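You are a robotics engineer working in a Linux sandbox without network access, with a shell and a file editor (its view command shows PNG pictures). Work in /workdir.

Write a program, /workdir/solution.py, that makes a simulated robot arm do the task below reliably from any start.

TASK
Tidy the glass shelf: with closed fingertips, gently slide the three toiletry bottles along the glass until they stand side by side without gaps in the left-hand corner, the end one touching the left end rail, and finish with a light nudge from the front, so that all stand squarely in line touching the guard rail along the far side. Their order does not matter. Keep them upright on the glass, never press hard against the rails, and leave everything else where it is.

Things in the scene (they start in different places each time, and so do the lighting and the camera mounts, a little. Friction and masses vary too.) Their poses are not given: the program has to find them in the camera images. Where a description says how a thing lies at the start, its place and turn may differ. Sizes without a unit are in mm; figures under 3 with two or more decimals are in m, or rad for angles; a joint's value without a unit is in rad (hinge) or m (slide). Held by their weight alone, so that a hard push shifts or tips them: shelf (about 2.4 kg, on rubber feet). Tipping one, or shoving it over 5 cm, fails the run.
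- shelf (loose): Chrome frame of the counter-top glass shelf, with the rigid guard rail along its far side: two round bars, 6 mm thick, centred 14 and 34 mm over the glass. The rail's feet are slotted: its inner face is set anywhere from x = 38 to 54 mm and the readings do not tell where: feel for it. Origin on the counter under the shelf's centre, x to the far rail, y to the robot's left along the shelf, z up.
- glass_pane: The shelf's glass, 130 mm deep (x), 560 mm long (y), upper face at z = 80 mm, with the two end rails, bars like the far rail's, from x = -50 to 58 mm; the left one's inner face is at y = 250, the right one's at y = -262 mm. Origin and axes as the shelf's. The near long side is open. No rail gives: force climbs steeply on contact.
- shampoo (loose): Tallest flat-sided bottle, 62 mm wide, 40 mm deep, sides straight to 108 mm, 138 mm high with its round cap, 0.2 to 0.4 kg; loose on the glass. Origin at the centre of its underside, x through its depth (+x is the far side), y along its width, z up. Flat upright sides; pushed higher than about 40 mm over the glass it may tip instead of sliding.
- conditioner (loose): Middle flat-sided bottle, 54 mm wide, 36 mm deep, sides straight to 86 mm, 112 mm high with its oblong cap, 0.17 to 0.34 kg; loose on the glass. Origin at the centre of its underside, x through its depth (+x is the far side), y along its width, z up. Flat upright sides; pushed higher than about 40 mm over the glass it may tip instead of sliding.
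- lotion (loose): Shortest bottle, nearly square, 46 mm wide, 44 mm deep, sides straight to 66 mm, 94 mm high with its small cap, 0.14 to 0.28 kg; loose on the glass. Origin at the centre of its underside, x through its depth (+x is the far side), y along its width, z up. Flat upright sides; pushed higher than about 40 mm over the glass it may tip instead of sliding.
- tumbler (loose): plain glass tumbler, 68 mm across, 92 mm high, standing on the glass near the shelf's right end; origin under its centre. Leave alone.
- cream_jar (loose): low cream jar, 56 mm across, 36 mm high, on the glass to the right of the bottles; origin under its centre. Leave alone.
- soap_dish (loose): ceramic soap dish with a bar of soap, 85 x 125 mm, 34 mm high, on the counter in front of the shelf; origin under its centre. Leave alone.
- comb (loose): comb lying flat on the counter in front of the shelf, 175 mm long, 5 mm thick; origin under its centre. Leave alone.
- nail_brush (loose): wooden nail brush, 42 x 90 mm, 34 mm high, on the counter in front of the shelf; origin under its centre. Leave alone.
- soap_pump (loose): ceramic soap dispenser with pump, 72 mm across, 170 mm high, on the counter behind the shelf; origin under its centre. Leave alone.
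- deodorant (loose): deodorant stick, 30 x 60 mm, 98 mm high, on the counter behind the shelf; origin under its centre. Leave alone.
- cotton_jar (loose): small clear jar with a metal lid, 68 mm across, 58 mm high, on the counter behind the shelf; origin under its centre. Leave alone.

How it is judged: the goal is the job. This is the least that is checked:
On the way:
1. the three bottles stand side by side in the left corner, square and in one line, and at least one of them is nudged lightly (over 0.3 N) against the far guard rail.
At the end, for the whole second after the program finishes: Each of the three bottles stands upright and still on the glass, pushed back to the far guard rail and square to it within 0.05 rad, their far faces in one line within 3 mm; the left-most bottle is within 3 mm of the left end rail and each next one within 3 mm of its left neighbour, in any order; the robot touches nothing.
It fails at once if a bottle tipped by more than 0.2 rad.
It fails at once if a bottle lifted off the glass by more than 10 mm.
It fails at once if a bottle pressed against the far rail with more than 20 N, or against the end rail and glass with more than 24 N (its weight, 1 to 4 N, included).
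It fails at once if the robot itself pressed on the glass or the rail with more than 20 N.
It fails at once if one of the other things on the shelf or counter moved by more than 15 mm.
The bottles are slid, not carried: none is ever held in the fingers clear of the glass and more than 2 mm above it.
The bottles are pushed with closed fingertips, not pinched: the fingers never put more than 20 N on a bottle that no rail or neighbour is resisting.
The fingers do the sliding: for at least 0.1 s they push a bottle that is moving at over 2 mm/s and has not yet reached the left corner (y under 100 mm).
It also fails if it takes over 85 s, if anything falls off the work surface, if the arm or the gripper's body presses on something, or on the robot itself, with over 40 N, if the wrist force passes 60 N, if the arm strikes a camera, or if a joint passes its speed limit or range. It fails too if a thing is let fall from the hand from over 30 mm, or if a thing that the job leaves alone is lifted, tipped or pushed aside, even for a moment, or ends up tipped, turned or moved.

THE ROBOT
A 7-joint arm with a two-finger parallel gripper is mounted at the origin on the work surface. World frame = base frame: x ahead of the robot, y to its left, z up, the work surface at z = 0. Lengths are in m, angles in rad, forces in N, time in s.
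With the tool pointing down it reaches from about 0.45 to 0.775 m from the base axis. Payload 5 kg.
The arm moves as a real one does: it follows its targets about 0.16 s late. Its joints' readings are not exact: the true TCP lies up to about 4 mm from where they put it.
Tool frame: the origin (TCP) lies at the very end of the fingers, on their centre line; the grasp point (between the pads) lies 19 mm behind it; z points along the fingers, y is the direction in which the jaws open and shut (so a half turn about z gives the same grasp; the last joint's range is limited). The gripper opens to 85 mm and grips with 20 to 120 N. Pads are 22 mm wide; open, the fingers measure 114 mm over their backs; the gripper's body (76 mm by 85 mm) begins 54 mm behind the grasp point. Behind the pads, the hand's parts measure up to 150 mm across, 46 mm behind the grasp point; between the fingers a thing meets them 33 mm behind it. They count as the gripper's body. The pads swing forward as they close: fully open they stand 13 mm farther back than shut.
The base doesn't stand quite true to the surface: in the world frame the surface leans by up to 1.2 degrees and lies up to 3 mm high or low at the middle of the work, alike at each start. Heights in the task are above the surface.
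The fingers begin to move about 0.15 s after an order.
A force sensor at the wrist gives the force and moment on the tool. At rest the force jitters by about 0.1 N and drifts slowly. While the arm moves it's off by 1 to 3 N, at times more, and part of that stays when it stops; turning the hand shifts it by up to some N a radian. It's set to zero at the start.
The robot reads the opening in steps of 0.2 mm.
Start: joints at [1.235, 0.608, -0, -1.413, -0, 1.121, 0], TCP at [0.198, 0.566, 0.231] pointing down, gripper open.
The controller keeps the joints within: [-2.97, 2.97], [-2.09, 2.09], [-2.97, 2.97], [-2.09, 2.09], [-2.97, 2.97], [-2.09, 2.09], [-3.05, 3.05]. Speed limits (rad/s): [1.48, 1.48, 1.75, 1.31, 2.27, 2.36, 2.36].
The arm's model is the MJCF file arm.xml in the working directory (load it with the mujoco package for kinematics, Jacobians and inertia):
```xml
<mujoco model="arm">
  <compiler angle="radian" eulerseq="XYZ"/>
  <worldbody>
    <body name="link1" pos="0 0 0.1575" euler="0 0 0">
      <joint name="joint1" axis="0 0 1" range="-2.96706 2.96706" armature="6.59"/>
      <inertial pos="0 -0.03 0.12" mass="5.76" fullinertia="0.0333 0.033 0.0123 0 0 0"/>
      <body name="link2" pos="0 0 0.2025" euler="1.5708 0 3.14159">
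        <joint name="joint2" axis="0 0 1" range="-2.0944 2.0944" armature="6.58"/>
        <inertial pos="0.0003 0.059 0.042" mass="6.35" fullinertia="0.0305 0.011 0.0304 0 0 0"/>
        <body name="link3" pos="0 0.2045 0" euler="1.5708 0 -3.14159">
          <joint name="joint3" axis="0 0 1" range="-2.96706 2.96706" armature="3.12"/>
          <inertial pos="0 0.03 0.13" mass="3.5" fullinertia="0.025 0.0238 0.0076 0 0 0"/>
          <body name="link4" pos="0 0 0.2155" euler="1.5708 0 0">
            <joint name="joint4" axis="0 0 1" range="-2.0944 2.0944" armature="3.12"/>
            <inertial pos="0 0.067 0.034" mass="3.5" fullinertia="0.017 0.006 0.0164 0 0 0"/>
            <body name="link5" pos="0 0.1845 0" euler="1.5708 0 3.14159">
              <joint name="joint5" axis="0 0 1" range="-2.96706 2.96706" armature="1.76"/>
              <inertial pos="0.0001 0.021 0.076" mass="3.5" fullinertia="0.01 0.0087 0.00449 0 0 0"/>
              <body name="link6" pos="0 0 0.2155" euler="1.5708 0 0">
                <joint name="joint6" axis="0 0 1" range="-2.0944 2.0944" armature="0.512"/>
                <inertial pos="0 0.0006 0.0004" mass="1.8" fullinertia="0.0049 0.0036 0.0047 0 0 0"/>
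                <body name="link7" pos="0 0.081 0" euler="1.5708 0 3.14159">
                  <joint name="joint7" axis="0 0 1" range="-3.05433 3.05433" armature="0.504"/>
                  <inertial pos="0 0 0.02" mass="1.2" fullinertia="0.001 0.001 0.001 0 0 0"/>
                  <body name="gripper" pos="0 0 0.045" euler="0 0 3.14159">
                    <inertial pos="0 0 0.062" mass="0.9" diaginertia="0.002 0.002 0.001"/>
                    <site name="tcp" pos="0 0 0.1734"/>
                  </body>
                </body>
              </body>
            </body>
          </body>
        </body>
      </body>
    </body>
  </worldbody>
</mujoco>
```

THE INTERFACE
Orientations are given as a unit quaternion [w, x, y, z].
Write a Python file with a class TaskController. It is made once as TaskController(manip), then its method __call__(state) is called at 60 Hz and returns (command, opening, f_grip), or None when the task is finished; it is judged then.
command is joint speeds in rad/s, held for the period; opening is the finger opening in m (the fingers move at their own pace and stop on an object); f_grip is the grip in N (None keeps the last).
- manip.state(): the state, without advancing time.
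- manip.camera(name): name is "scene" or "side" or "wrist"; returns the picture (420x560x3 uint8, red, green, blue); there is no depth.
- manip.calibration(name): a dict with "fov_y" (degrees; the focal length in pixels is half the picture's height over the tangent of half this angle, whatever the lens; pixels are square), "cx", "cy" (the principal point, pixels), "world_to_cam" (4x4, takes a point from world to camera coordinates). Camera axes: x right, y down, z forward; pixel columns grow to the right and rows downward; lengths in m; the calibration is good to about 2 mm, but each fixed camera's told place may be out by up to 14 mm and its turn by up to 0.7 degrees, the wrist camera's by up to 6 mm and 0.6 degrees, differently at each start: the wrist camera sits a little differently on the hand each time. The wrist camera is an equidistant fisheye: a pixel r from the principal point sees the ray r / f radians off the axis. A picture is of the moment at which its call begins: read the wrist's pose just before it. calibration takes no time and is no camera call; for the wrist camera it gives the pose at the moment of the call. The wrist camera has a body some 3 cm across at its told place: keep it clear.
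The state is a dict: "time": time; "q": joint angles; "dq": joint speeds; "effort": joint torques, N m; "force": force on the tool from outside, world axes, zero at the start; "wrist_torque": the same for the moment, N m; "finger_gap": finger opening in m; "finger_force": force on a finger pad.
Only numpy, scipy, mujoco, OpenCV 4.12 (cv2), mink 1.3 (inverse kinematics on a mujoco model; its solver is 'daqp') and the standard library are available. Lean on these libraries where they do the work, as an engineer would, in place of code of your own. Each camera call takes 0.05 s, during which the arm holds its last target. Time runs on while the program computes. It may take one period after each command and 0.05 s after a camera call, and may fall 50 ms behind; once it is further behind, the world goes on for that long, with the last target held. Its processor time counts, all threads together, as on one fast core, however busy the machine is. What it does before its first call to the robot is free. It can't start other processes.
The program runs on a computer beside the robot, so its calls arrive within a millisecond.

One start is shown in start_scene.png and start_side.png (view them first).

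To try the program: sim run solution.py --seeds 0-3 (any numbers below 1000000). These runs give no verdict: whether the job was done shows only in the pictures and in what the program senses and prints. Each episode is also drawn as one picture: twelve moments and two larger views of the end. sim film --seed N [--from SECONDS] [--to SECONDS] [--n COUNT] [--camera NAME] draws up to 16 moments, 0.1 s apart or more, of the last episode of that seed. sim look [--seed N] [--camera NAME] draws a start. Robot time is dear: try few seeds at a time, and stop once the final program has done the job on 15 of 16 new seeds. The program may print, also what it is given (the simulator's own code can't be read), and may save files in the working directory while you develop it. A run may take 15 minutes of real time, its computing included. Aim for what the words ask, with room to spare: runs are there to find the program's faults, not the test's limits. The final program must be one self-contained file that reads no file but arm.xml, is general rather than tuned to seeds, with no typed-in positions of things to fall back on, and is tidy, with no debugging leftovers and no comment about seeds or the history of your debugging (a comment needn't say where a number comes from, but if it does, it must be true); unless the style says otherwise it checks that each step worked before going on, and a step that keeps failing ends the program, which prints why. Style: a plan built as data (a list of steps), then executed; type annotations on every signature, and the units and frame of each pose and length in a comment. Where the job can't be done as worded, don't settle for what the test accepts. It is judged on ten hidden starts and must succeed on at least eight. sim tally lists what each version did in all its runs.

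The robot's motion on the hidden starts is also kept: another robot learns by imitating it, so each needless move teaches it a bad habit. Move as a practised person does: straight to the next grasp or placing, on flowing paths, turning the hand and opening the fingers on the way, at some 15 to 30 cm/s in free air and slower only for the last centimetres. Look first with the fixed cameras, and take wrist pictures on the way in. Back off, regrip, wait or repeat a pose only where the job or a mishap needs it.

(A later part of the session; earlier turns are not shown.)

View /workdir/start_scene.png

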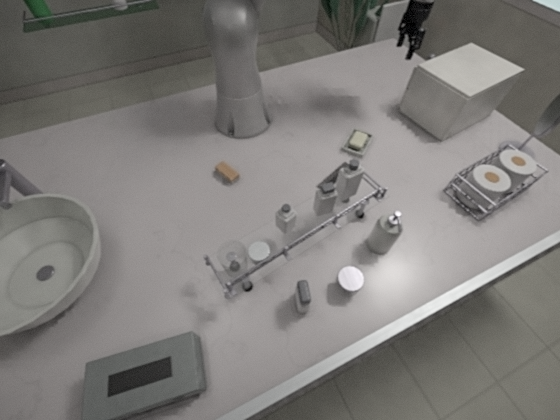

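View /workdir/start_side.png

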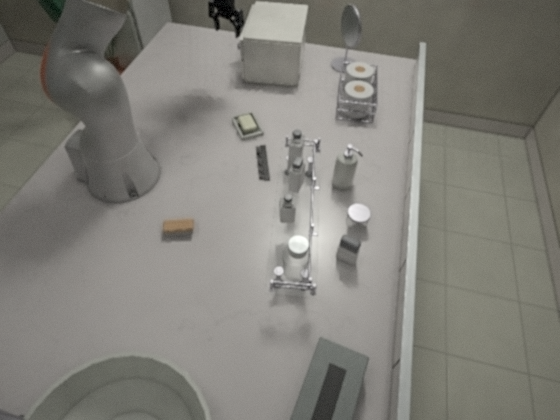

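```bash
cd /workdir; export OMP_NUM_THREADS=1; cat > dev/dbg3.py <<'E'
import sys;sys.path.insert(0,'dev')
from cal import *
for f in sorted(glob.glob('data/r*')):
    P,L,M=pickle.load(open(f,'rb'));pics=[Picture(p[2],p[1],p[3]) for p in P]
    S=Survey(find_shelf(pics[:2]));S.pictures=pics[2:6];S.solve();o=f
    for r,h in((.026,.036),(.027,.036),(.028,.036),(.028,.034),(.029,.034)):
        j=S.spot_lids([r],h, (-RAIL_SPAN + 0.08, S.bottles[:, 1].min() - 0.07), False);o+=' | '+' '.join(f'{100*x[0]:.0f}@{x[1]*1e3:.0f},{x[2]*1e3:.0f}' for x in j[:2])
    print(o)
E
python dev/dbg3.py
```

```text
data/r11318.pkl | 54@-46,-405 19@-19,-360 | 58@-46,-403 18@-21,-361 | 54@-45,-403 19@-24,-334 | 55@-45,-405 20@-24,-334 | 48@-45,-405 18@-22,-336
data/r13379.pkl | 45@-28,-399 21@-58,-358 | 54@-28,-399 19@-57,-358 | 51@-28,-399 20@-61,-358 | 48@-28,-400 21@-61,-358 | 37@-28,-400 19@-63,-361
data/r15740.pkl | 39@-30,-403 17@-24,-349 | 44@-30,-403 19@-33,-382 | 42@-30,-403 19@-22,-348 | 43@-28,-405 20@-22,-351 | 39@-27,-405 18@-22,-348
data/r18304.pkl | 30@-39,-400 19@-91,-361 | 35@-39,-400 19@-31,-358 | 36@-39,-399 19@-27,-378 | 36@-39,-400 19@-27,-379 | 36@-39,-400 18@-31,-366
data/r19163.pkl | 26@-40,-402 20@-69,-366 | 32@-42,-400 16@-70,-366 | 33@-40,-399 18@-21,-369 | 31@-40,-400 17@-21,-370 | 31@-40,-400 15@-25,-405
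data/r19709.pkl | 26@-30,-369 24@-34,-403 | 26@-34,-403 24@-31,-369 | 30@-36,-402 26@-27,-369 | 28@-36,-402 27@-25,-370 | 32@-36,-402 25@-27,-369
data/r46688.pkl | 29@-36,-405 15@-40,-355 | 33@-37,-402 14@-31,-348 | 38@-36,-402 16@-31,-348 | 39@-36,-403 16@-30,-349 | 34@-36,-403 17@-57,-405
data/r59.pkl | 34@-31,-403 15@-84,-410 | 40@-30,-402 15@-85,-409 | 39@-30,-402 15@-22,-346 | 41@-30,-403 23@-31,-382 | 39@-31,-403 21@-31,-382
data/r82163.pkl | 48@-37,-403 19@-19,-331 | 54@-36,-402 17@-21,-333 | 47@-37,-402 19@-19,-334 | 48@-37,-403 19@-19,-336 | 40@-37,-403 17@-19,-333
data/r89386.pkl | 37@-36,-405 15@-28,-428 | 37@-37,-403 15@-63,-363 | 41@-37,-403 15@-55,-397 | 42@-37,-405 16@-55,-400 | 35@-37,-405 17@-57,-400
data/r90525.pkl | 28@-37,-408 16@-79,-410 | 33@-37,-408 17@-31,-339 | 32@-36,-408 17@-33,-351 | 31@-39,-406 17@-31,-339 | 33@-36,-406 16@-33,-351
data/r96414.pkl | 33@-39,-402 14@-24,-369 | 38@-40,-402 13@-66,-363 | 36@-40,-402 15@-21,-370 | 36@-40,-403 15@-21,-372 | 28@-40,-403 14@-21,-373
```

```bash
cd /workdir; export OMP_NUM_THREADS=1; python - <<'E'
s=open('solution.py').read()
def rep(a,b,new):
    global s
    i=s.index(a);j=s.index(b,i) if b else len(s);s=s[:i]+new+s[j:]
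def sub(a,b):
    global s
    assert a in s,a
    s=s.replace(a,b)
rep("        jars = self.spot_lids(","        if not jars",'''        last = self.bottles[:, 1].argmin()
        nearest = self.bottles[last, 1] - KINDS[last].width / 2 - PAD_WIDTH - JAR_RADIUS    # m, y
        jars = self.spot_lids([JAR_RADIUS], JAR_HEIGHT, (-RAIL_SPAN + JAR_RADIUS, nearest), False)
''')
sub("RAIL_SPAN = 0.512                   # m between the end rails\n","RAIL_SPAN = 0.512                   # m between the end rails\nPAD_WIDTH = 0.022                   # m, the fingertips' size along the tool's x\n")
sub("- 2 * NOSE[0]        # m beside","- PAD_WIDTH         # m beside")
sub("NOSE = np.array([0.011, 0.0, 0.0])              # m","NOSE = np.array([PAD_WIDTH / 2, 0.0, 0.0])      # m")
sub('''            raise StepFailed("a bottle is not in its place")
''','''            raise StepFailed("a bottle is not in its place")
        # The pale bodies show their yaw only faintly: believe a turn that both estimates see.
        self.bottles[:, 2] = [min(yaw, self.guess_yaw(body), key=abs) for body, yaw in enumerate(self.bottles[:, 2])]
''')
sub("SEEN_GAP, SEEN_TURN = 0.003, 0.10   # m, rad: the least that one wrist picture shows for certain","SEEN_GAP, SEEN_TURN = 0.0035, 0.07  # m, rad: faults this large stand out from a picture's noise")
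sub("[{15: span(0.008, 0.0004), 16: span(0.008, 0.0004)}]","[{CAMERA_X: span(0.008, 0.0004), CAMERA_Y: span(0.008, 0.0004)}]")
sub("{9: span(0.03, 0.001), 14: span(0.04, 0.005)}","{CORNER_X: span(0.03, 0.001), CORNER_YAW: span(0.04, 0.005)}")
sub("{10: span(0.03, 0.001), 11: span(0.01, 0.002)}","{CORNER_Y: span(0.03, 0.001), CORNER_Z: span(0.01, 0.002)}")
sub("in the order of KINDS\n","in the order of KINDS\nCORNER_X, CORNER_Y, CORNER_Z, CORNER_YAW, CAMERA_X, CAMERA_Y = 9, 10, 11, 14, 15, 16    # among Survey's unknowns\n")
sub("np.vstack([np.zeros(21), step * np.eye(21)])","np.vstack([0 * self.unknowns, step * np.eye(len(self.unknowns))])")
sub('''            total += overhead ** 6 * np.sum(near * picture.covers(pixels) * size ** 2 / (size ** 2 + 0.3) * np.exp(4j * angle))
''','''            weight = overhead ** 6 * near * picture.covers(pixels) * size ** 2 / (size ** 2 + 0.3)
            total += np.sum(weight * np.exp(4j * angle))
''')
sub("    def __init__(self, manip: Any) -> None:\n",'    def __init__(self, manip: Any) -> None:\n        """manip: the robot\'s interface."""\n')
open('solution.py','w').write(s)
E
awk 'length>120{print FILENAME": "FNR}' solution.py; wc -l solution.py; sed -n 95,470p solution.py
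```

```bash
cd /workdir; sed -n '470,$p' solution.py | head -c 29500
```

```text
1021 solution.py


def span(half: float, step: float) -> Array:
    """Evenly stepped values from -half to half."""
    return np.arange(-half, half + step / 2, step)


def row_places(bottles: Array) -> Array:
    """Where the bottles stand when tidy, in their present order; rows of x, y (m), yaw, corner frame."""
    places, edge = np.zeros((3, 3)), 0.0
    for n in np.argsort(-bottles[:, 1]):
        places[n, :2] = -KINDS[n].depth / 2, edge - KINDS[n].width / 2
        edge -= KINDS[n].width
    return places


# ---------------------------------------------------------------- seeing

class Picture:
    """One camera picture with its told calibration."""

    def __init__(self, rgb: Array, calibration: dict[str, Any], tool: Array | None = None) -> None:
        """tool: TCP pose (world frame, m) for a wrist picture, None for a fixed camera's."""
        self.tone = np.log(cv2.cvtColor(rgb, cv2.COLOR_RGB2GRAY).astype(np.float32) + 10.0)
        self.world_to_cam = np.array(calibration["world_to_cam"])
        self.focal = rgb.shape[0] / 2 / np.tan(np.radians(calibration["fov_y"]) / 2)   # pixels
        self.centre = np.array([calibration["cx"], calibration["cy"]])                # pixels
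        self.tool = tool

    def project(self, points: Array) -> Array:
        """Pixels of points given in the camera frame, m."""
        if self.tool is None:
            scale = 1.0 / points[..., 2]
        else:
            radius = np.hypot(points[..., 0], points[..., 1]) + 1e-12
            scale = np.arctan2(radius, points[..., 2]) / radius
        return points[..., :2] * (self.focal * scale)[..., None] + self.centre

    def sample(self, pixels: Array) -> Array:
        """Log brightness at a 2-D array of pixels."""
        return cv2.remap(self.tone, pixels.astype(np.float32), None, cv2.INTER_LINEAR,
                         borderMode=cv2.BORDER_REPLICATE)

    def covers(self, pixels: Array) -> Array:
        """Which pixels lie inside the picture."""
        return np.all((pixels > 4) & (pixels < np.array(self.tone.shape[::-1]) - 5), axis=-1)


def find_shelf(pictures: Sequence[Picture]) -> Array:
    """Rough pose of the corner frame (world frame, m) from the U of rails in the fixed cameras."""
    cell, size = 0.003, np.array([200, 340])            # m; cells of the plan view in x and y
    middle = np.array([0.58, 0.0, GLASS_HEIGHT])        # m, world frame: middle of the arm's reach
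    cells = np.float32([[0, 0], [size[0], 0], size, [0, size[1]]])
    outline = np.c_[(cells - size / 2) * cell, np.full(4, np.mean(BAR_HEIGHTS))]
    length, width = round(RAIL_SPAN / cell), round(0.1 / cell)
    best_score, best = -np.inf, np.eye(4)
    for yaw in np.arange(-0.5, 0.51, 0.02):
        plan, score = pose(middle, turn(z=yaw)), 0.0
        for picture in pictures:
            warp = cv2.getPerspectiveTransform(
                np.float32(picture.project(apply(picture.world_to_cam @ plan, outline))), cells)
            top = cv2.warpPerspective(picture.tone, warp, tuple(size), borderMode=cv2.BORDER_REPLICATE)
            along = cv2.blur(np.abs(cv2.Sobel(cv2.blur(top, (1, 5)), -1, 2, 0)), (5, 3))
            across = cv2.blur(np.abs(cv2.Sobel(cv2.blur(top, (5, 1)), -1, 0, 2)), (3, 5))
            grain = (along - across) / (along + across + 0.15)
            far, end = cv2.blur(grain, (1, length)), cv2.blur(-grain, (width, 1))
            match = (2 * np.roll(far, (length // 2, -1), (0, 1))
                     + np.roll(end, (-1, width // 2), (0, 1))
                     + np.roll(end, (length + 1, width // 2), (0, 1)))
            # The dilation allows for the error in each camera's told place.
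            score = score + cv2.dilate(match, np.ones((5, 5))) + 0.3 * match
        score[:length + 5] = score[:, :width] = -np.inf
        _, peak, _, where = cv2.minMaxLoc(score)
        if peak > best_score:
            best_score, best = peak, plan @ pose([*((where - size / 2) * cell), 0.0], np.eye(3))
    if best_score < 2.0:
        raise StepFailed("the fixed cameras do not show the shelf's rails")
    return best


@dataclass(frozen=True)
class Solid:
    """A convex part: the hull of some vertices (m, its body's frame) grown by a radius (m)."""
    body: int
    vertices: Array
    radius: float
    dark: bool                      # usually darker than what lies behind it


@dataclass(frozen=True)
class Edges:
    """Points on the model's outlines in one picture; one row to a point."""
    body: Array
    point: Array                    # m, in the body's frame
    pixel: Array
    normal: Array                   # outward, in the picture
    dark: Array


SHELF, HAND = 3, 4                  # body numbers; 0 to 2 are the bottles, in the order of KINDS
CORNER_X, CORNER_Y, CORNER_Z, CORNER_YAW, CAMERA_X, CAMERA_Y = 9, 10, 11, 14, 15, 16    # among Survey's unknowns


def rim_corners(size: Sequence[float], inset: float = 0.0) -> Array:
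    """Corners in plan, counter-clockwise, m, of a circle (one radius) or an oblong (two half sizes)."""
    if len(size) == 1:
        angle = np.linspace(0, 2 * np.pi, 16, endpoint=False)
        return (size[0] - inset) * np.c_[np.cos(angle), np.sin(angle)]
    return (np.array(size) - inset) * np.array([[1, 1], [-1, 1], [-1, -1], [1, -1]])


def model_solids() -> list[Solid]:
    """The rails' bars (corner frame) and each bottle's parts (bottle frame), from the top down."""
    solids = []
    for z in BAR_HEIGHTS[::-1]:
        solids.append(Solid(SHELF, lattice([BAR_RADIUS], [-0.025, -0.40], [z]), BAR_RADIUS, False))
        solids.append(Solid(SHELF, lattice([-0.08, -0.015], [BAR_RADIUS], [z]), BAR_RADIUS, False))
    for body, kind in enumerate(KINDS):
        bevel = 0.0 if len(kind.cap) == 1 else BEVEL
        rim = rim_corners(kind.cap, bevel)
        heights = (kind.height - kind.cap_height + bevel, kind.height - bevel)
        solids.append(Solid(body, np.vstack([np.c_[rim, np.full(len(rim), z)] for z in heights]), bevel, True))
        for bottom, corner in ((kind.straight + BEVEL, kind.shoulder),
                               (BEVEL, (kind.depth / 2, kind.width / 2, kind.straight))):
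            x, y, top = np.array(corner) - BEVEL
            solids.append(Solid(body, lattice([-x, x], [-y, y], [bottom, top]), BEVEL, False))
    return solids


# Edges of the closed fingers, tool frame, m: two ends and the direction from dark to light.
FINGER_EDGES = np.array([edge for side in (-1, 1) for edge in (
    [[0.011, side * 0.0013, -0.002], [0.011, side * 0.0013, -0.028], [0, side, 0]],      # seam
    [[0.011, side * 0.0070, -0.008], [0.011, side * 0.0070, -0.028], [0, -side, 0]],     # pad's back
    [[0.007, side * 0.0130, -0.010], [0.007, side * 0.0130, -0.022], [0, side, 0]],      # finger's back
    [[0.007, side * 0.0085, -0.006], [0.007, side * 0.0110, -0.006], [0, 0, 1]])])       # finger's end


class Survey:
    """Fits the shelf, the bottles and the wrist camera's mount to edges in wrist pictures.

    The unknowns are x, y (m) and yaw (rad) of each bottle in the corner frame, then a shift (m)
    and turn (rad) of the corner frame from its rough pose, then the same for the camera.
    """
    SPREAD = np.array([0.05, 0.05, 0.3] * 3 + [0.02, 0.02, 0.006, 0.012, 0.012, 0.03]
                      + [0.004] * 3 + [0.006] * 3)

    def __init__(self, rough_corner: Array) -> None:
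        """rough_corner: pose of the corner frame, world frame, m."""
        self.rough_corner = rough_corner
        self.solids = model_solids()
        self.pictures: list[Picture] = []
        self.unknowns = np.zeros(len(self.SPREAD))
        self.prior, self.spread = self.unknowns.copy(), self.SPREAD
        self.jar = np.zeros(2)                          # m, corner frame, once solved

    @property
    def bottles(self) -> Array:
        """A row of x, y (m), yaw (rad) for each of KINDS, corner frame."""
        return self.unknowns[:9].reshape(3, 3)

    def corner(self, unknowns: Array | None = None) -> Array:
        """Pose of the corner frame, world frame, m."""
        values = self.unknowns if unknowns is None else unknowns
        return self.rough_corner @ pose(values[9:12], turn(*values[12:15]))

    def frames(self, unknowns: Array) -> Array:
        """Pose of each body in each picture's camera frame, m."""
        corner = self.corner(unknowns)
        world = [corner @ pose([x, y, 0.0], turn(z=yaw)) for x, y, yaw in unknowns[:9].reshape(3, 3)]
        mount = pose(unknowns[15:18], turn(*unknowns[18:21]))
        return np.array([mount @ picture.world_to_cam @ np.array([*world, corner, picture.tool])
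                         for picture in self.pictures])

    def outline(self, picture: Picture, frames: Array, bodies: Sequence[int]) -> Edges:
        """The visible outlines of the given bodies; frames: body poses in the camera frame, m."""
        nearness = -np.linalg.norm(np.linalg.inv(frames)[:, :2, 3], axis=1)
        nearness[SHELF] = -np.inf
        rows, shades = [], []
        for solid in sorted(self.solids, key=lambda part: -nearness[part.body]):
            vertices = apply(frames[solid.body], solid.vertices)
            if solid.body not in bodies or vertices[:, 2].min() < 0.01:
                continue
            flat = np.float32(vertices[:, :2] / vertices[:, 2:])
            ring = vertices[cv2.convexHull(flat, returnPoints=False).ravel()]
            after = np.roll(ring, -1, axis=0)
            facing = unit(np.cross(after - ring, ring))
            count = np.ceil(np.linalg.norm(unit(after) - unit(ring), axis=1) / 0.025).astype(int)
            side = np.repeat(np.arange(len(ring)), count)
            share = np.concatenate([(np.arange(n) + 0.5) / max(n, 1) for n in count])[:, None]
            points = ring[side] * (1 - share) + after[side] * share + solid.radius * facing[side]
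            seen = np.ones(len(points), bool)
            for planes, radius in shades:
                seen &= (points @ planes.T).max(axis=1) > radius + 0.0015
            rows.append((solid, points[seen], facing[side][seen]))
            shades.append((facing, solid.radius))
        if HAND in bodies:
            share = np.linspace(0, 1, 5)[:, None, None]
            points = (FINGER_EDGES[:, 0] * (1 - share) + FINGER_EDGES[:, 1] * share).reshape(-1, 3)
            points = apply(frames[HAND], points)
            along, light = (np.tile(v, (5, 1)) @ frames[HAND, :3, :3].T
                            for v in (FINGER_EDGES[:, 1] - FINGER_EDGES[:, 0], FINGER_EDGES[:, 2]))
            outward = unit(np.cross(along, points))
            outward *= np.sign(np.sum(outward * light, axis=1))[:, None]
            rows.append((Solid(HAND, points, 0.0, True), points, outward))
        body = np.concatenate([np.full(len(p), solid.body) for solid, p, _ in rows])
        dark = np.concatenate([np.full(len(p), solid.dark) for solid, p, _ in rows])
        points, outward = np.vstack([row[1] for row in rows]), np.vstack([row[2] for row in rows])
        pixel = picture.project(points)
        normal = unit(picture.project(points + 1e-4 * outward) - pixel)
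        hand_row = picture.project(apply(frames[HAND], np.array([0.014, 0.0, 0.0])))[1]
        keep = picture.covers(pixel) & ((pixel[:, 1] < hand_row) | (body == HAND))
        local = np.einsum("nji,nj->ni", frames[body, :3, :3], points - frames[body, :3, 3])
        return Edges(body[keep], local[keep], pixel[keep], normal[keep], dark[keep])

    def measure(self, bodies: Sequence[int], reach: int) -> tuple[Array, Array, Array]:
        """Edge strength at -reach..reach pixels along each outline point's normal, the point's
        motion along that normal for each unknown (pixels per m or rad), and the point's body."""
        step = 1e-5
        frames = np.array([self.frames(self.unknowns + change)
                           for change in np.vstack([0 * self.unknowns, step * np.eye(len(self.unknowns))])])
        strengths, slopes, owners = [], [], []
        for n, picture in enumerate(self.pictures):
            edges = self.outline(picture, frames[0, n], bodies)
            if not len(edges.body):
                continue
            moved = np.empty((len(frames), len(edges.body), 3))
            for body in bodies:
                own, frame = edges.body == body, frames[:, n, body]
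                moved[:, own] = edges.point[own] @ frame[:, :3, :3].transpose(0, 2, 1) + frame[:, None, :3, 3]
            pixels = picture.project(moved)
            slopes.append(np.einsum("kni,ni->nk", pixels[1:] - pixels[0], edges.normal) / step)
            line = edges.pixel[:, None] + np.arange(-reach - 1, reach + 5)[:, None] * edges.normal[:, None]
            tangent = edges.normal[:, None, ::-1] * [1, -1]
            tone = sum(picture.sample(line + k * tangent) for k in (-1.5, 0.0, 1.5)) / 3
            rise = tone[:, 2:] - tone[:, :-2]
            strength = np.maximum(rise, -rise * np.where(edges.dark, 0.3, 1.0)[:, None])
            # A chrome bar's outline has plain background beyond it, which a glint on the bar has not.
            beyond = (strength[:, 2:-1] + strength[:, 3:]) / 2 * (edges.body == SHELF)[:, None]
            strengths.append(strength[:, :-3] / (1 + (beyond / 0.1) ** 2))
            owners.append(edges.body)
        if not strengths:
            raise StepFailed("the wrist pictures do not show the shelf")
        return np.vstack(strengths), np.vstack(slopes), np.concatenate(owners)

    def vote(self, body: int, reach: int, trials: Sequence[dict[int, Array]]) -> None:
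        """Try grids of changes (m or rad) to a few unknowns at a time and keep the best of each."""
        strength, slope, _ = self.measure([body], reach)
        strength = gaussian_filter1d(np.tanh(strength / 0.2), 1.0, axis=1)
        change = np.zeros(len(self.unknowns))
        for trial in trials:
            which, grid = list(trial), lattice(*trial.values())
            shift = slope @ change + grid @ slope[:, which].T
            column = np.clip(np.rint(shift).astype(int) + reach, 0, 2 * reach)
            change[which] += grid[strength[np.arange(len(slope)), column].sum(axis=1).argmax()]
        self.unknowns += change

    def refine(self, bodies: Sequence[int], reaches: Sequence[int]) -> Array:
        """Robust least squares on the nearest edges; gives each body's share of matched points."""
        for reach in reaches:
            strength, slope, owner = self.measure(bodies, reach)
            offsets, row = np.arange(-reach, reach + 1), np.arange(len(slope))
            peak = (strength * np.exp(-0.5 * (offsets / (0.7 * reach)) ** 2))[:, 1:-1].argmax(axis=1) + 1
            before, top, after = (strength[row, peak + k] for k in (-1, 0, 1))
            error = offsets[peak] + np.clip(
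                0.5 * (after - before) / np.maximum(2 * top - before - after, 1e-6), -1, 1)
            trust = top ** 2 / (top ** 2 + 0.06 ** 2)
            stiffness = (2.0 / self.spread) ** 2
            pull = np.r_[np.zeros(9), (self.prior - self.unknowns)[9:]]
            change = np.zeros(len(self.unknowns))
            for _ in range(4):
                weighted = slope.T * (trust / (1 + ((error - slope @ change) / (0.3 * reach)) ** 2))
                change = np.linalg.solve(weighted @ slope + np.diag(stiffness),
                                         weighted @ error + stiffness * pull)
            self.unknowns += change
        matched = (np.abs(error - slope @ change) < 1.5) & (top > 0.04)
        return np.array([matched[owner == body].sum() / max(np.sum(owner == body), 20) for body in bodies])

    def spot_lids(self, size: Sequence[float], height: float, ys: tuple[float, float],
                  dark: bool) -> list[tuple[float, float, float]]:
        """Likeliest places of a lid (size as for rim_corners, height over the glass, m) within a
        range of y: score and x, y (m, corner frame), best first."""
        cell = 0.0015                                                   # m
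        pad = int(np.linalg.norm(size) / cell) + 2
        x, y = (np.arange(low - pad * cell, high + pad * cell, cell) for low, high in ((-0.105, -0.012), ys))
        plan = lattice(x, y, [height]).reshape(len(x), len(y), 3)
        rows, columns = np.indices(plan.shape[:2])
        votes = np.zeros((16, len(x), len(y)), np.float32)              # by direction to the light side
        views, shade = np.zeros((2, len(x), len(y)), np.float32)
        for picture, frame in zip(self.pictures, self.frames(self.unknowns)[:, SHELF]):
            pixels = picture.project(apply(frame, plan))
            top, inside = picture.sample(pixels), picture.covers(pixels)
            slope, angle = cv2.cartToPolar(*(cv2.Sobel(top, -1, *order) * inside for order in ((0, 1), (1, 0))))
            votes[np.rint(angle / (np.pi / 8)).astype(int) % 16, rows, columns] += slope / (slope + 0.4)
            shade += inside * np.tanh((cv2.blur(top, (33, 33)) - cv2.dilate(top, np.ones((7, 7)))) / 0.1)
            views += inside
        votes = (votes + 0.7 * (np.roll(votes, 1, axis=0) + np.roll(votes, -1, axis=0))) / np.maximum(views, 2)
        votes += (0.3 if dark else 1.0) * np.roll(votes, 8, axis=0)
        rim = rim_corners(size)
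        side = np.roll(rim, -1, axis=0) - rim
        share = np.linspace(0, 1, 32 // len(rim) + 2)[1:-1, None]
        points = (rim[:, None] + share * side[:, None]).reshape(-1, 2)
        facing = np.repeat(np.arctan2(-side[:, 0], side[:, 1]), len(share))
        score = np.zeros((len(x) - 2 * pad, len(y) - 2 * pad), np.float32)
        for yaw in ([0.0] if len(size) == 1 else span(0.4, 0.1)):
            shifts = np.rint(points @ turn(z=yaw)[:2, :2].T / cell).astype(int) + pad
            layers = np.rint((facing + yaw) / (np.pi / 8)).astype(int) % 16
            support = np.array([votes[k, i:i + score.shape[0], j:j + score.shape[1]]
                                for k, (i, j) in zip(layers, shifts)])
            # All four quarters of the rim must show.
            score = np.maximum(score, support.reshape(4, -1, *score.shape).mean(axis=1).prod(axis=0) ** 0.25)
        if dark:
            score *= 1 + 0.6 * (shade / np.maximum(views, 1))[pad:-pad, pad:-pad]
        peaks = np.argwhere((score == cv2.dilate(score, np.ones((15, 15)))) & (score > 0.05))
        return sorted(((score[i, j], x[i + pad], y[j + pad]) for i, j in peaks), reverse=True)[:8]

    def guess_yaw(self, body: int) -> float:
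        """A bottle's yaw (rad, corner frame) from the run of the edges around its cap."""
        kind, axis = KINDS[body], np.arange(-0.036, 0.0361, 0.001)
        plan = lattice(axis, axis, [kind.straight]).reshape(len(axis), len(axis), 3)
        near = np.hypot(plan[..., 0], plan[..., 1]) < kind.width / 2 + 0.004
        total = 0j
        for picture, frame in zip(self.pictures, self.frames(self.unknowns)[:, SHELF]):
            pixels = picture.project(apply(frame, plan + [*self.bottles[body, :2], 0.0]))
            top = cv2.GaussianBlur(picture.sample(pixels), (0, 0), 0.8)
            size, angle = cv2.cartToPolar(cv2.Scharr(top, -1, 0, 1), cv2.Scharr(top, -1, 1, 0))
            overhead = unit(apply(np.linalg.inv(frame), np.zeros(3)) - [*self.bottles[body, :2], kind.straight])[2]
            weight = overhead ** 6 * near * picture.covers(pixels) * size ** 2 / (size ** 2 + 0.3)
            total += np.sum(weight * np.exp(4j * angle))
        return float(np.angle(total) / 4)

    def find_bottles(self) -> None:
        """Fit the whole model to the likeliest caps, dropping any cap whose bottle is not there."""
        candidates = [self.spot_lids(kind.cap, kind.height, (-0.36, -0.015), True) for kind in KINDS]
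        pairs = [(tall, short, (KINDS[tall].width + KINDS[short].width) / 2)
                 for tall, short in itertools.combinations(range(3), 2)]
        start = self.unknowns.copy()
        for _ in range(6):
            apart = [trio for trio in itertools.product(*candidates)
                     if all(abs(trio[tall][2] - trio[short][2]) > least - 0.012 for tall, short, least in pairs)]
            if not apart:
                break
            trio = max(apart, key=lambda spots: sum(spot[0] for spot in spots))
            self.unknowns[:] = start
            self.bottles[:, :2] = np.array(trio)[:, 1:]
            for tall, short, least in pairs:            # a cap in its neighbour's shadow seems too near it
                offset = self.bottles[short, 1] - self.bottles[tall, 1]
                self.bottles[short, 1] += np.sign(offset) * max(least - abs(offset), 0.0)
            self.bottles[:, 2] = [self.guess_yaw(body) for body in range(3)]
            matched = self.refine(range(5), [4, 3, 3])[:3]
            if matched.min() > 0.4:
                return
            candidates[matched.argmin()].remove(trio[matched.argmin()])
        raise StepFailed("the wrist pictures do not show all three bottles")

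    def solve(self) -> None:
        """Find the fingers, the rails, the bottles and the cream jar in the pictures."""
        self.vote(HAND, 24, [{CAMERA_X: span(0.008, 0.0004), CAMERA_Y: span(0.008, 0.0004)}])
        self.vote(SHELF, 50, [{CORNER_X: span(0.03, 0.001), CORNER_YAW: span(0.04, 0.005)},
                              {CORNER_Y: span(0.03, 0.001), CORNER_Z: span(0.01, 0.002)}])
        if self.refine([SHELF, HAND], [4, 3]).min() < 0.4:
            raise StepFailed("the wrist pictures do not show the rails and the fingertips")
        self.find_bottles()
        last = self.bottles[:, 1].argmin()
        nearest = self.bottles[last, 1] - KINDS[last].width / 2 - PAD_WIDTH - JAR_RADIUS    # m, y
        jars = self.spot_lids([JAR_RADIUS], JAR_HEIGHT, (-RAIL_SPAN + JAR_RADIUS, nearest), False)
        if not jars:
            raise StepFailed("the wrist pictures do not show the cream jar")
        self.jar = np.array(jars[0][1:])

    def revisit(self, picture: Picture, expected: Array) -> None:
        """Refit to a new picture, the bottles being near the expected x, y (m), yaw, corner frame."""
        self.pictures, self.bottles[:] = [picture], expected
        self.prior, self.spread = self.unknowns.copy(), np.r_[self.SPREAD[:9], self.SPREAD[9:] / 10]
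        if self.refine(range(5), [6, 4, 3, 3])[:3].min() < 0.3:
            raise StepFailed("a bottle is not in its place")
        # The pale bodies show their yaw only faintly: believe a turn that both estimates see.
```

```text
        # The pale bodies show their yaw only faintly: believe a turn that both estimates see.
        self.bottles[:, 2] = [min(yaw, self.guess_yaw(body), key=abs) for body, yaw in enumerate(self.bottles[:, 2])]


# ---------------------------------------------------------------- planning

NOSE = np.array([PAD_WIDTH / 2, 0.0, 0.0])      # m, tool frame
WRIST = np.array([0.0, 0.0, -0.2994])           # m, tool frame: centre of the wrist joints
SHOULDER = np.array([0.0, 0.0, 0.36])           # m, world frame
REACH = (0.421, 0.80)                           # m from shoulder to wrist, inside the elbow's range
DOWN = np.diag([1.0, -1.0, -1.0])
FORWARD, LEFTWARD = np.eye(6)[:2]               # directions of pushing, as changes of hand pose
PUSH_HEIGHTS = (0.024, 0.030)                   # m over the glass, between the rails' bars
EASY_TILT, EASY_ROLL = 0.32, 0.35               # rad, the lean used when nothing forbids it
LEEWAY = 0.004                                  # m of the hand's margin that a tight spot may use up
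STANDOFF = 0.007                                # m from a bottle at which a push begins


def hand_spheres() -> tuple[Array, Array]:
    """Centres (m, tool frame) and radii (m) of spheres that outline the closed hand, with margin."""
    quarter = 1e-3 * np.array([                 # x, y and distance behind the TCP
        [11, 7, 0], [7.5, 13, 6], [11, 13, 22], [17.5, 16, 42], [13.5, 32, 48], [13.5, 42, 61],
        [13.5, 52, 74], [13.5, 61, 87], [19.5, 20, 62], [21, 22, 85], [15, 42, 105], [29, 18, 107],
        [35, 14, 128], [20, 33, 128], [35, 14, 155], [20, 33, 155], [48, 20, 190], [20, 48, 190]])
    points = np.vstack([quarter * [x, y, -1] for x in (-1, 1) for y in (-1, 1)])
    camera, camera_radius = [0.065, -0.025, -0.141], 0.022
    return np.vstack([points, camera]), np.r_[np.minimum(-0.06 * points[:, 2], 0.006), camera_radius]


HAND_POINTS, HAND_RADII = hand_spheres()
TIP_POINTS = HAND_POINTS[HAND_POINTS[:, 2] > -0.01]     # m, tool frame


def attitude(hands: Array) -> Array:
    """Rotation matrices, tool frame to corner frame, of hand poses."""
    (ct, cr, cs), (st, sr, ss) = np.cos(hands[..., 3:].T), np.sin(hands[..., 3:].T)
    front, side = np.array([ct, -sr * st, cr * st]), np.array([0 * cr, -cr, -sr])
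    return np.array([cs * front + ss * side, cs * side - ss * front, [st, sr * ct, -cr * ct]]).T


def hand_of(tool: Array) -> Array:
    """The hand pose of a 4x4 tool pose given in the corner frame, m."""
    roll, tilt, spin = Rotation.from_matrix(tool[:3, :3] @ DOWN).as_euler("XYZ") * [1, -1, -1]
    return np.r_[apply(tool, NOSE), tilt, roll, spin]


def stretch(hands: Array, corner: Array) -> Array:
    """Distance from shoulder to wrist, m, at each hand pose; corner: that frame's world pose."""
    return np.linalg.norm(apply(corner, hands[:, :3] + attitude(hands) @ (WRIST - NOSE)) - SHOULDER, axis=1)


def within_reach(path: Array, corner: Array) -> Array:
    """The path with the hand tilted less wherever the wrist would come too near the shoulder."""
    path = path.copy()
    for _ in range(3):
        path[:, 3] -= np.maximum(REACH[0] - stretch(path, corner), 0) / 0.24
    return path


def rounded(waypoints: Sequence[Array], blend: float) -> Array:
    """Closely spaced hand poses through the waypoints, with corners cut by up to blend, m."""
    points = [waypoints[0]]
    for point in waypoints[1:-1]:
        if min(np.linalg.norm((point - other)[:3]) for other in (points[-1], waypoints[-1])) > 0.002:
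            points.append(point)
    points.append(waypoints[-1])
    share, pieces = np.linspace(0, 1, 13)[:, None], [points[0][None]]
    for before, corner, after in zip(points, points[1:], points[2:]):
        enter, leave = (corner + (other - corner) * min(0.49, blend / np.linalg.norm((other - corner)[:3]))
                        for other in (before, after))
        pieces.append((1 - share) ** 2 * enter + 2 * share * (1 - share) * corner + share ** 2 * leave)
    return np.vstack([*pieces, points[-1]])


def effort(path: Array) -> Array:
    """Running length of a path, m, with turning counted as the travel it gives the hand."""
    steps = np.diff(path, axis=0) * [1, 1, 1, 0.22, 0.22, 0.16]
    return np.r_[0.0, np.cumsum(np.linalg.norm(steps, axis=1))]


def resample(path: Array, spacing: float) -> Array:
    """The same path with poses about spacing (m) apart."""
    length = effort(path)
    stations = np.linspace(0, length[-1], int(length[-1] / spacing) + 2)
    return np.array([np.interp(stations, length, column) for column in path.T]).T


@dataclass(frozen=True)
class Push:
    """One step of the plan: come in along a path, then push until a rail is felt."""
    name: str
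    approach: Array                 # hand poses, corner frame, ending where the stroke begins
    stop: Array                     # hand pose, corner frame, at which the rail is expected
    direction: Array                # FORWARD or LEFTWARD
    speed: float                    # m/s during the stroke
    force: float                    # N, the rise that means the rail is reached
    bottles: Array                  # their x, y (m), yaw before it, corner frame


@dataclass(frozen=True)
class Withdraw:
    """The plan's last step: leave along a path and check the row from above."""
    name: str
    path: Array                     # hand poses, corner frame


@dataclass(frozen=True)
class Stroke:
    """One way of making a push."""
    name: str
    start: Array                    # hand pose, corner frame
    stop: Array                     # hand pose, corner frame
    direction: Array
    speed: float                    # m/s
    force: float                    # N
    before: Array                   # the bottles' x, y (m), yaw before it, corner frame
    cost: float


class Planner:
    """Picks the order of the pushes, the hand's lean for each and the paths between them.

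    The hand must lean away from the bottle it pushes. Close to the base the elbow cannot fold
    enough for that, so the wrist has to swing out to one side, clear of everything else.
    """

    def __init__(self, corner: Array, bottles: Array, jar: Array) -> None:
        """corner: pose in the world frame; bottles: rows of x, y, yaw; jar: x, y; corner frame, m."""
        self.corner, self.bottles, self.jar = corner, bottles, jar
        beyond = jar[1] - JAR_RADIUS
        self.fixtures = [                                               # as in boxes()
            [-0.045, -0.25, 0.0, 0.075, 0.28, 0.0],                     # glass
            [0.006, -0.25, 0.0, 0.006, 0.26, 0.042],                    # far rail
            [-0.045, 0.004, 0.0, 0.063, 0.005, 0.042],                  # left end rail
            [*jar, 0.0, JAR_RADIUS, JAR_RADIUS, JAR_HEIGHT + 0.002],
            [-0.05, beyond - 0.05, 0.0, 0.065, 0.05, TUMBLER_HEIGHT]]   # room for the tumbler

    def boxes(self, bottles: Array) -> Array:
        """Obstacles as rows of x, y, yaw, half depth, half width, top; corner frame, m."""
        return np.float32(self.fixtures + [
            [*place, *size] for kind, place in zip(KINDS, bottles)
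            for size in ((kind.depth / 2, kind.width / 2, kind.straight), kind.shoulder,
                         (kind.cap[0], kind.cap[-1], kind.height))])

    def intrusion(self, hands: Array, bottles: Array) -> Array:
        """How far, m, the hand's outline enters an obstacle at each pose; negative when clear."""
        points = np.float32(hands[:, :3, None] + attitude(hands) @ (HAND_POINTS - NOSE).T)
        x, y, yaw, depth, width, top = self.boxes(bottles).T[:, :, None, None]
        dx, dy, cos, sin = points[:, 0] - x, points[:, 1] - y, np.cos(yaw), np.sin(yaw)
        a, b, c = np.abs(dx * cos + dy * sin) - depth, np.abs(dy * cos - dx * sin) - width, points[:, 2] - top
        outside = np.sqrt(np.maximum(a, 0) ** 2 + np.maximum(b, 0) ** 2 + np.maximum(c, 0) ** 2)
        distance = outside + np.minimum(np.maximum(np.maximum(a, b), c), 0)
        return (HAND_RADII - distance.min(axis=0)).max(axis=1)

    def cheapest(self, hands: Array, costs: Array, scenes: Sequence[tuple[Array, Array]],
                 room: float) -> tuple[Array, float] | None:
        """The best of some hand poses, and its cost. It must be in reach from room (m) before it, and
        clear in each scene: a change of the pose, and where the bottles are then."""
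        distance = stretch(hands - room * FORWARD, self.corner)
        usable = (distance > REACH[0]) & (distance < REACH[1])
        order, best = np.flatnonzero(usable)[np.argsort(costs[usable])], None
        for chunk in np.split(order, range(32, len(order), 48)):
            if not len(chunk) or (best and best[1] <= costs[chunk[0]]):
                break
            depth = np.zeros(len(chunk))
            for change, bottles in scenes:
                depth = np.maximum(depth, self.intrusion(hands[chunk] + change, bottles))
                chunk, depth = chunk[depth < LEEWAY], depth[depth < LEEWAY]
                if not len(chunk):
                    break
            for hand, total in zip(hands[chunk], costs[chunk] + 500 * depth):
                if not best or total < best[1]:
                    best = hand, float(total)
        return best

    def front_poses(self, x: float, y: float, side: int, spins: Sequence[float]) -> tuple[Array, Array]:
        """Hand poses that touch a front face at x, y (m, corner frame) leaning to one side, and costs."""
        hands = lattice([x], [y], PUSH_HEIGHTS, np.arange(0.16, 0.61, 0.02),
                        side * np.arange(0.0, 1.27, 0.07), spins)
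        hands[:, 0] -= (attitude(hands)[:, 0] @ (TIP_POINTS - NOSE).T).max(axis=1)
        return hands, (12 * (hands[:, 3] - EASY_TILT) ** 2 + (hands[:, 4] - EASY_ROLL) ** 2
                       + 0.5 * hands[:, 4] ** 4 + np.abs(hands[:, 5]) + 20 * (hands[:, 2] - PUSH_HEIGHTS[0]))

    def pushed(self, done: frozenset[int]) -> Array:
        """The bottles' x, y (m), yaw, corner frame, once those given stand at the far rail."""
        bottles = self.bottles.copy()
        for n in done:
            half = KINDS[n].depth / 2
            bottles[n] = -half, bottles[n, 1] - half * np.tan(bottles[n, 2]), 0.0   # it turns about the nose
        return bottles

    def push_back(self, n: int, done: frozenset[int], spins: tuple[float, ...]) -> list[Stroke]:
        """Ways to push a bottle to the far rail; the flat nose squares it on the way."""
        kind, (x, y, yaw), ways = KINDS[n], self.bottles[n], []
        before, after = self.pushed(done), self.pushed(done | {n})
        begin = x - kind.depth / 2 / np.cos(yaw) - 0.007 * abs(np.tan(yaw)) - STANDOFF
        travel = (-kind.depth - begin) * FORWARD

        def scenes(end: float, shares: Sequence[float]) -> list[tuple[Array, Array]]:
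            return [((share - end) * travel, before + share * (after - before)) for share in shares]

        for side in (1, -1):
            hands, costs = self.front_poses(begin, y, side, spins)
            start = self.cheapest(hands, costs, scenes(0.0, (0.0, 0.25, 0.5)), 0.003)
            if not start:
                continue
            hands, costs = self.front_poses(-kind.depth, y, side, spins)
            costs = 0.3 * costs + 3 * np.linalg.norm((hands - start[0])[:, 2:] * [10, 1, 1, 1], axis=1)
            stop = self.cheapest(hands, costs, scenes(1.0, (1.0, 0.75, 0.5)), 0.012)
            if not stop:
                continue
            depth = max(self.intrusion((start[0] + share * (stop[0] - start[0]))[None],
                                       before + share * (after - before))[0] for share in (0.3, 0.5, 0.7))
            if depth < LEEWAY:
                ways.append(Stroke(f"push the {kind.name} back to the far rail", start[0], stop[0],
                                   FORWARD, 0.05, 3.0, before, start[1] + stop[1] + 500 * max(depth, 0.0)))
        return ways

    def slide(self) -> list[Stroke]:
        """The push on the right-most bottle that slides the row along the far rail."""
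        before = self.pushed(frozenset(range(3)))
        n = int(before[:, 1].argmin())
        lean = [-KINDS[n].depth / 2 - 0.002, 0.0, 0.026, 0.0, 0.30, -np.pi / 2]
        face = before[n, 1] - KINDS[n].width / 2
        spare = face - (self.jar[1] + JAR_RADIUS) - PAD_WIDTH         # m beside the fingers in the gap
        start = lean + (face - np.clip((spare - 0.003) / 2, 0.003, 0.014)) * LEFTWARD
        if spare < 0.018:
            start[2] = BAR_HEIGHTS[1]                   # higher up, the leaning fingers clear the jar's rim
        stop = lean - sum(kind.width for kind in KINDS) * LEFTWARD
        return [Stroke("slide the row into the corner", start, stop, LEFTWARD, 0.08, 5.0, before, 0.0)]

    def nudge(self, n: int) -> list[Stroke]:
        """Ways to nudge a bottle of the finished row against the far rail."""
        row, ways = row_places(self.bottles), []
        for side in (1, -1):
            hands, costs = self.front_poses(-KINDS[n].depth, row[n, 1], side, (-0.4, 0.0, 0.4))
            stop = self.cheapest(hands, costs, [(np.zeros(6), row)], STANDOFF + 0.005)
            if stop:
                ways.append(Stroke(f"nudge the {KINDS[n].name}", stop[0] - STANDOFF * FORWARD, stop[0],
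                                   FORWARD, 0.03, 3.2, row, stop[1]))
        return ways

    def transit(self, start: Array, away: Array, goal: Array, bottles: Array) -> Array:
        """The shortest clear path between two hand poses, by way of the shelf's open front.

        away: the change of hand pose that first takes the nose off what it touches.
        """
        fronts = bottles[:, 0] - [kind.depth / 2 + kind.width / 2 * abs(np.sin(yaw))
                                  for kind, yaw in zip(KINDS, bottles[:, 2])]
        passed = np.abs(bottles[:, 1] - (start[1] + goal[1]) / 2) < abs(start[1] - goal[1]) / 2 + 0.04
        front = min([*fronts[passed], goal[0] + STANDOFF]) - 0.011
        clear, options = start + away, []
        for back, lift, (early, late), blend in itertools.product(
                (0.0, 0.012, 0.03), (0.0, 0.04, 0.09, 0.15),
                ((0.1, 0.95), (0.0, 0.6), (0.5, 1.0), (0.0, 1.0)), (0.04, 0.012)):
            leave, arrive = (np.r_[front - back, end[1:3], start[3:] + share * (goal - start)[3:]]
                             for end, share in ((clear, early), (goal, late)))
            over = [np.r_[end[:2], max(end[2], PUSH_HEIGHTS[0] + lift), end[3:]] for end in (leave, arrive)]
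            low_start, low_goal = (end[2] < 0.1 for end in (start, goal))
            waypoints = ([start] + [clear, leave, over[0]] * int(low_start)
                         + [over[1], arrive] * int(low_goal) + [goal])
            options.append((effort(np.array(waypoints))[-1] + 0.03 * (blend < 0.02), waypoints, blend))
        allowed = max(0.0, *self.intrusion(np.array([start, goal]), bottles))
        best_cost, best = np.inf, None
        for length, waypoints, blend in sorted(options, key=lambda option: option[0]):
            if length >= best_cost:
                break
            path = rounded(waypoints, blend)
            probes = within_reach(resample(path, 0.008), self.corner)
            from_ends = np.minimum(*(np.linalg.norm((probes - end)[:, :3], axis=1) for end in (start, goal)))
            depth = self.intrusion(probes, bottles)
            cost = length + 100 * max(0.0, (depth + np.minimum(0.15 * from_ends, 0.004)).max() - allowed - 5e-4)
            if depth.max() < 1.5 * LEEWAY and cost < best_cost:
                best_cost, best = cost, path
        if best is None:
            raise StepFailed("there is no clear path for the hand")
        return within_reach(resample(best, 0.001), self.corner)

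    def strokes(self, hand: Array) -> Sequence[Stroke]:
        """The cheapest series of strokes from a hand pose."""
        def cost(series: Sequence[Stroke]) -> float:
            ends = [hand] + [stroke.stop for stroke in series]
            return sum(stroke.cost + 3 * abs(end[1] - stroke.start[1]) + abs(end[4] - stroke.start[4])
                       for end, stroke in zip(ends, series))

        push_back, right_to_left = cache(self.push_back), [int(n) for n in np.argsort(self.bottles[:, 1])]
        at_rail = frozenset(n for n, (x, _, yaw) in enumerate(self.bottles)
                            if x + KINDS[n].depth / 2 > -0.005 and abs(yaw) < 0.1)
        ending = [self.slide()] + [self.nudge(n) for n in right_to_left]
        # Spinning the hand clears the camera of a tall neighbour, but the nose no longer lies flat.
        for spins in ((0.0,), (-0.25, 0.0, 0.25)):
            options = []
            for order in itertools.permutations(set(range(3)) - at_rail):
                opening = [push_back(n, at_rail | frozenset(order[:k]), spins) for k, n in enumerate(order)]
                options.extend(itertools.product(*opening, *ending))
            if options:
                return min(options, key=cost)
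        raise StepFailed("the arm cannot reach a bottle's front without fouling something")

    def plan(self, hand: Array) -> list[Push | Withdraw]:
        """All the steps, starting from a hand pose above the shelf."""
        steps: list[Push | Withdraw] = []
        away = np.zeros(6)
        for stroke in self.strokes(hand):
            approach = self.transit(hand, away, stroke.start, stroke.before)
            steps.append(Push(stroke.name, approach, stroke.stop, stroke.direction, stroke.speed,
                              stroke.force, stroke.before))
            hand, away = stroke.stop, -0.008 * LEFTWARD * (stroke.direction @ LEFTWARD)
        steps.append(Withdraw("withdraw and check the row",
                              self.transit(hand, away, CHECK_VIEW, row_places(self.bottles))))
        return steps


# ---------------------------------------------------------------- moving

PERIOD = 1 / 60                     # s
SPEED_LIMITS = np.array([1.48, 1.48, 1.75, 1.31, 2.27, 2.36, 2.36])     # rad/s
LEAD = 0.10                         # s by which the targets run ahead, to offset the arm's lag
FREE_SPEED, CREEP_SPEED = 0.28, 0.008   # m/s
ACCELERATION = 0.7                  # m/s^2
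FEEL_FROM, CREEP_FROM = 0.008, 0.0025   # m before a rail's expected place: start feeling, creep
SHORTFALL, OVERRUN = 0.0035, 0.008  # m before and after that place within which it must be felt
BUMP_FORCE = 9.0                    # N, more than sliding the bottles takes
GRIP = 40.0                         # N
# Hand poses, corner frame: the pass along the shelf on the way in, and the view on the way out.
SURVEY_PASS = (np.array([-0.125, 0.07, 0.21, 0.08, -0.05, 0.0]),
               np.array([-0.105, -0.26, 0.20, 0.08, 0.05, 0.0]))
SURVEY_STATIONS = (-0.01, -0.10, -0.18, -0.255)      # m, y of the nose at each picture
CHECK_VIEW = np.array([-0.085, -0.09, 0.165, 0.10, 0.0, 0.0])
SEEN_GAP, SEEN_TURN = 0.0035, 0.07  # m, rad: faults this large stand out from a picture's noise
ATTEMPTS = 3


class Arm:
    """Turns tool poses into joint speeds."""

    def __init__(self, joints: Array, model: mujoco.MjModel) -> None:
        """joints: the present joint angles, rad."""
        self.wanted = mink.Configuration(model, joints)
        self.measured = mink.Configuration(model, joints)
        self.target, self.rate = joints.copy(), np.zeros(7)     # rad as sent; rad/s of wanted
        self.load = 0.0                                         # share of a joint's speed limit in use
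        self.tool_task = mink.FrameTask("tcp", "site", position_cost=1.0, orientation_cost=0.3)
        self.elbow_task = mink.PostureTask(model, 1e-3 * np.array([1.5, 1.5, 1, 1.5, 1, 1, 1]), gain=0.02)
        self.limits = [mink.ConfigurationLimit(model, min_distance_from_limits=0.015)]

    def tool(self, joints: Array) -> Array:
        """TCP pose (world frame, m) at some joint angles, rad."""
        self.measured.update(joints)
        return self.measured.get_transform_frame_to_world("tcp", "site").as_matrix()

    def track(self, tool: Array) -> Motion:
        """Step to a nearby TCP pose (world frame, m), in more than one period if the joints need it."""
        start = self.wanted.q
        self.tool_task.set_target(mink.SE3.from_matrix(tool))
        self.elbow_task.set_target(start * [1, 1, 0, 1, 1, 1, 1])
        self.wanted.integrate_inplace(mink.solve_ik(
            self.wanted, [self.tool_task, self.elbow_task], PERIOD, "daqp", 1e-6, limits=self.limits), PERIOD)
        change = self.wanted.q - start
        self.load = float(np.max(np.abs(change) / (SPEED_LIMITS * PERIOD)))
        periods = int(self.load / 0.8) + 1
        for k in range(1, periods + 1):
            self.rate += 0.5 * (change / (periods * PERIOD) - self.rate)
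            yield self.send(start + change * k / periods + LEAD * self.rate)

    def hold(self, periods: int) -> Motion:
        """Stay at the last pose."""
        self.rate[:] = 0.0
        for _ in range(periods):
            yield self.send(self.wanted.q)

    def send(self, joints: Array) -> Array:
        """The joint speeds that bring the controller's target to these angles, rad."""
        lowest, highest = self.wanted.model.jnt_range.T
        speeds = (np.clip(joints, lowest + 0.01, highest - 0.01) - self.target) / PERIOD
        speeds /= max(1.0, np.max(np.abs(speeds) / (0.85 * SPEED_LIMITS)))
        self.target += speeds * PERIOD
        return speeds


def timed(path: Array, caps: Array) -> Array:
    """One hand pose for each period along a path, from rest, under a speed cap (m/s) at each pose."""
    length = effort(path)
    steps = np.maximum(np.diff(length), 1e-9)
    heading = np.diff(path[:, :3], axis=0) / steps[:, None]
    bend = gaussian_filter1d(np.linalg.norm(np.diff(heading, axis=0), axis=1) / steps[1:], 2.0)
    squared = np.minimum(caps ** 2, np.r_[CREEP_SPEED ** 2, 1.5 * ACCELERATION / (bend + 1e-6), np.inf])
    gain = 2 * ACCELERATION * length
    squared = np.minimum.accumulate(squared - gain) + gain
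    speed = np.sqrt(np.minimum.accumulate((squared + gain)[::-1])[::-1] - gain)
    clock = np.r_[0.0, np.cumsum(2 * steps / (speed[1:] + speed[:-1]))]
    ticks = np.arange(PERIOD, clock[-1] + PERIOD, PERIOD)
    return gaussian_filter1d(np.array([np.interp(ticks, clock, column) for column in path.T]).T,
                             1.5, axis=0, mode="nearest")


class TaskController:
    """Surveys the shelf, plans the steps and carries them out, looking again if one fails."""

    def __init__(self, manip: Any) -> None:
        """manip: the robot's interface."""
        model = mujoco.MjModel.from_xml_path("arm.xml")
        self.manip = manip
        self.state: dict[str, Any] = manip.state()
        self.arm = Arm(self.state["q"], model)
        self.corner = np.eye(4)                         # pose of the corner frame, world frame, m
        self.forces: deque[Array] = deque(maxlen=30)    # N, world frame, the latest readings first
        self.trail: list[Array] = []                    # hand poses of the present step, corner frame
        self.program = self.run()

    def __call__(self, state: dict[str, Any]) -> tuple[Array, float, float] | None:
        self.state = state
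        self.forces.appendleft(state["force"])
        speeds = next(self.program, None)
        return None if speeds is None else (speeds, 0.0, GRIP)

    def run(self) -> Motion:
        """The whole job."""
        try:
            self.corner = find_shelf([self.picture("scene"), self.picture("side")])
            for _ in range(ATTEMPTS):
                if (yield from self.attempt()):
                    print("Done: the bottles stand in a row in the corner.")
                    return
            print(f"Giving up after {ATTEMPTS} attempts.")
        except StepFailed as failure:
            print(f"Giving up: {failure}.")

    def attempt(self) -> Generator[Array, None, bool]:
        """Look, plan and carry out the plan; ends above the shelf and tells whether all went well."""
        try:
            survey = yield from self.look()
            planner = Planner(self.corner, survey.bottles.copy(), survey.jar)
            plan = planner.plan(self.hand())
        except StepFailed as failure:
            print(f"Could not make a plan: {failure}.")
            return False
        for step in plan:
            try:
                yield from self.push(step) if isinstance(step, Push) else self.withdraw(step, survey)
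            except StepFailed as failure:
                print(f"Could not {step.name}: {failure}.")
                if isinstance(step, Push):
                    yield from self.back_off(step, planner)
                return False
        return True

    def hand(self, joints: Array | None = None) -> Array:
        """The hand pose (corner frame) at some joint angles, by default the ones last asked for."""
        tool = self.arm.tool(self.arm.wanted.q if joints is None else joints)
        return hand_of(np.linalg.inv(self.corner) @ tool)

    def force(self, newest: int, oldest: int) -> Array:
        """Mean force on the tool (N, corner frame) between so many periods ago."""
        return np.mean(list(self.forces)[newest:oldest] or [self.forces[-1]], axis=0) @ self.corner[:3, :3]

    def picture(self, camera: str) -> Picture:
        """Take a picture."""
        tool = self.arm.tool(self.manip.state()["q"]) if camera == "wrist" else None
        calibration = self.manip.calibration(camera)
        return Picture(self.manip.camera(camera), calibration, tool)

    def follow(self, path: Array, caps: Array | None = None, until: Callable[[Array], bool] | None = None,
               guarded: bool = True) -> Generator[Array, None, bool]:
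        """Follow hand poses (corner frame) under speed caps (m/s), easing off where a joint nears its
        speed limit. Tells whether until, asked at each pose, ended the move. A guarded move fails on a bump."""
        hands = timed(path, np.r_[np.full(len(path) - 1, FREE_SPEED), CREEP_SPEED] if caps is None else caps)
        self.trail, clock, pace = [], 0.0, 1.0
        while clock < len(hands) - 1:
            clock = min(clock + pace, len(hands) - 1)
            n = min(int(clock), len(hands) - 2)
            hand = hands[n] + (clock - n) * (hands[n + 1] - hands[n])
            self.trail.append(hand)
            rotation = attitude(hand)
            yield from self.arm.track(self.corner @ pose(hand[:3] - rotation @ NOSE, rotation))
            pace = min(1.0, pace * np.clip(0.6 / (self.arm.load + 1e-9), 0.85, 1.04))
            if until and until(hand):
                return True
            released = len(self.trail) > 10             # by then the last push's force has gone
            if guarded and released and np.linalg.norm(self.force(0, 2) - self.force(10, 30)) > BUMP_FORCE:
                raise StepFailed("the hand met something unexpected")
        return False

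    def look(self) -> Generator[Array, None, Survey]:
        """Survey the shelf in one pass of the wrist camera."""
        survey, stations, arrived = Survey(self.corner), list(SURVEY_STATIONS), False

        def take_pictures(hand: Array) -> bool:
            nonlocal arrived
            arrived = arrived or hand[1] > SURVEY_STATIONS[0]
            if arrived and stations and hand[1] < stations[0]:
                stations.pop(0)
                survey.pictures.append(self.picture("wrist"))
            return False

        path = resample(rounded([self.hand(), *SURVEY_PASS], 0.08), 0.001)
        yield from self.follow(within_reach(path, self.corner), until=take_pictures, guarded=False)
        yield from self.arm.hold(1)
        survey.solve()
        self.corner = survey.corner()
        return survey

    def push(self, step: Push) -> Motion:
        """Flow from the approach into the stroke, slow to a creep and stop on feeling the rail."""
        start, along = step.approach[-1], step.direction
        feel, creep = (step.stop - min(distance, 0.7 * (step.stop - start) @ along) * along
                       for distance in (FEEL_FROM, CREEP_FROM))
        stroke = resample(np.array([start, feel, step.stop + OVERRUN * along]), 0.0005)
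        caps = np.r_[np.full(len(step.approach) - 1, FREE_SPEED),
                     np.clip(CREEP_SPEED + 4.0 * (creep - stroke) @ along, CREEP_SPEED, step.speed)]
        level = None                                    # N, the resistance as the feeling begins

        def at_rail(hand: Array) -> bool:
            nonlocal level
            if level is None:
                if (hand - feel) @ along >= 0 and np.linalg.norm((hand - feel)[:3]) < 0.002:
                    level = -self.force(0, 6) @ along[:3]
                return False
            # The sensor's offset settles as the arm slows, so the level may follow it a little.
            settled = np.clip(-self.force(8, 16) @ along[:3], level, level + 1.5)
            return bool(-self.force(0, 2) @ along[:3] > settled + step.force)

        if not (yield from self.follow(np.vstack([step.approach, stroke[1:]]), caps, at_rail)):
            raise StepFailed("no rail was felt where the pictures showed it")
        felt = (self.hand(self.state["q"]) - step.stop) @ along
        if felt < -SHORTFALL:
            raise StepFailed(f"it stuck {-felt * 1e3:.1f} mm short of the rail")
        self.corner = self.corner @ pose(felt * along[:3], np.eye(3))

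    def withdraw(self, step: Withdraw, surve
```

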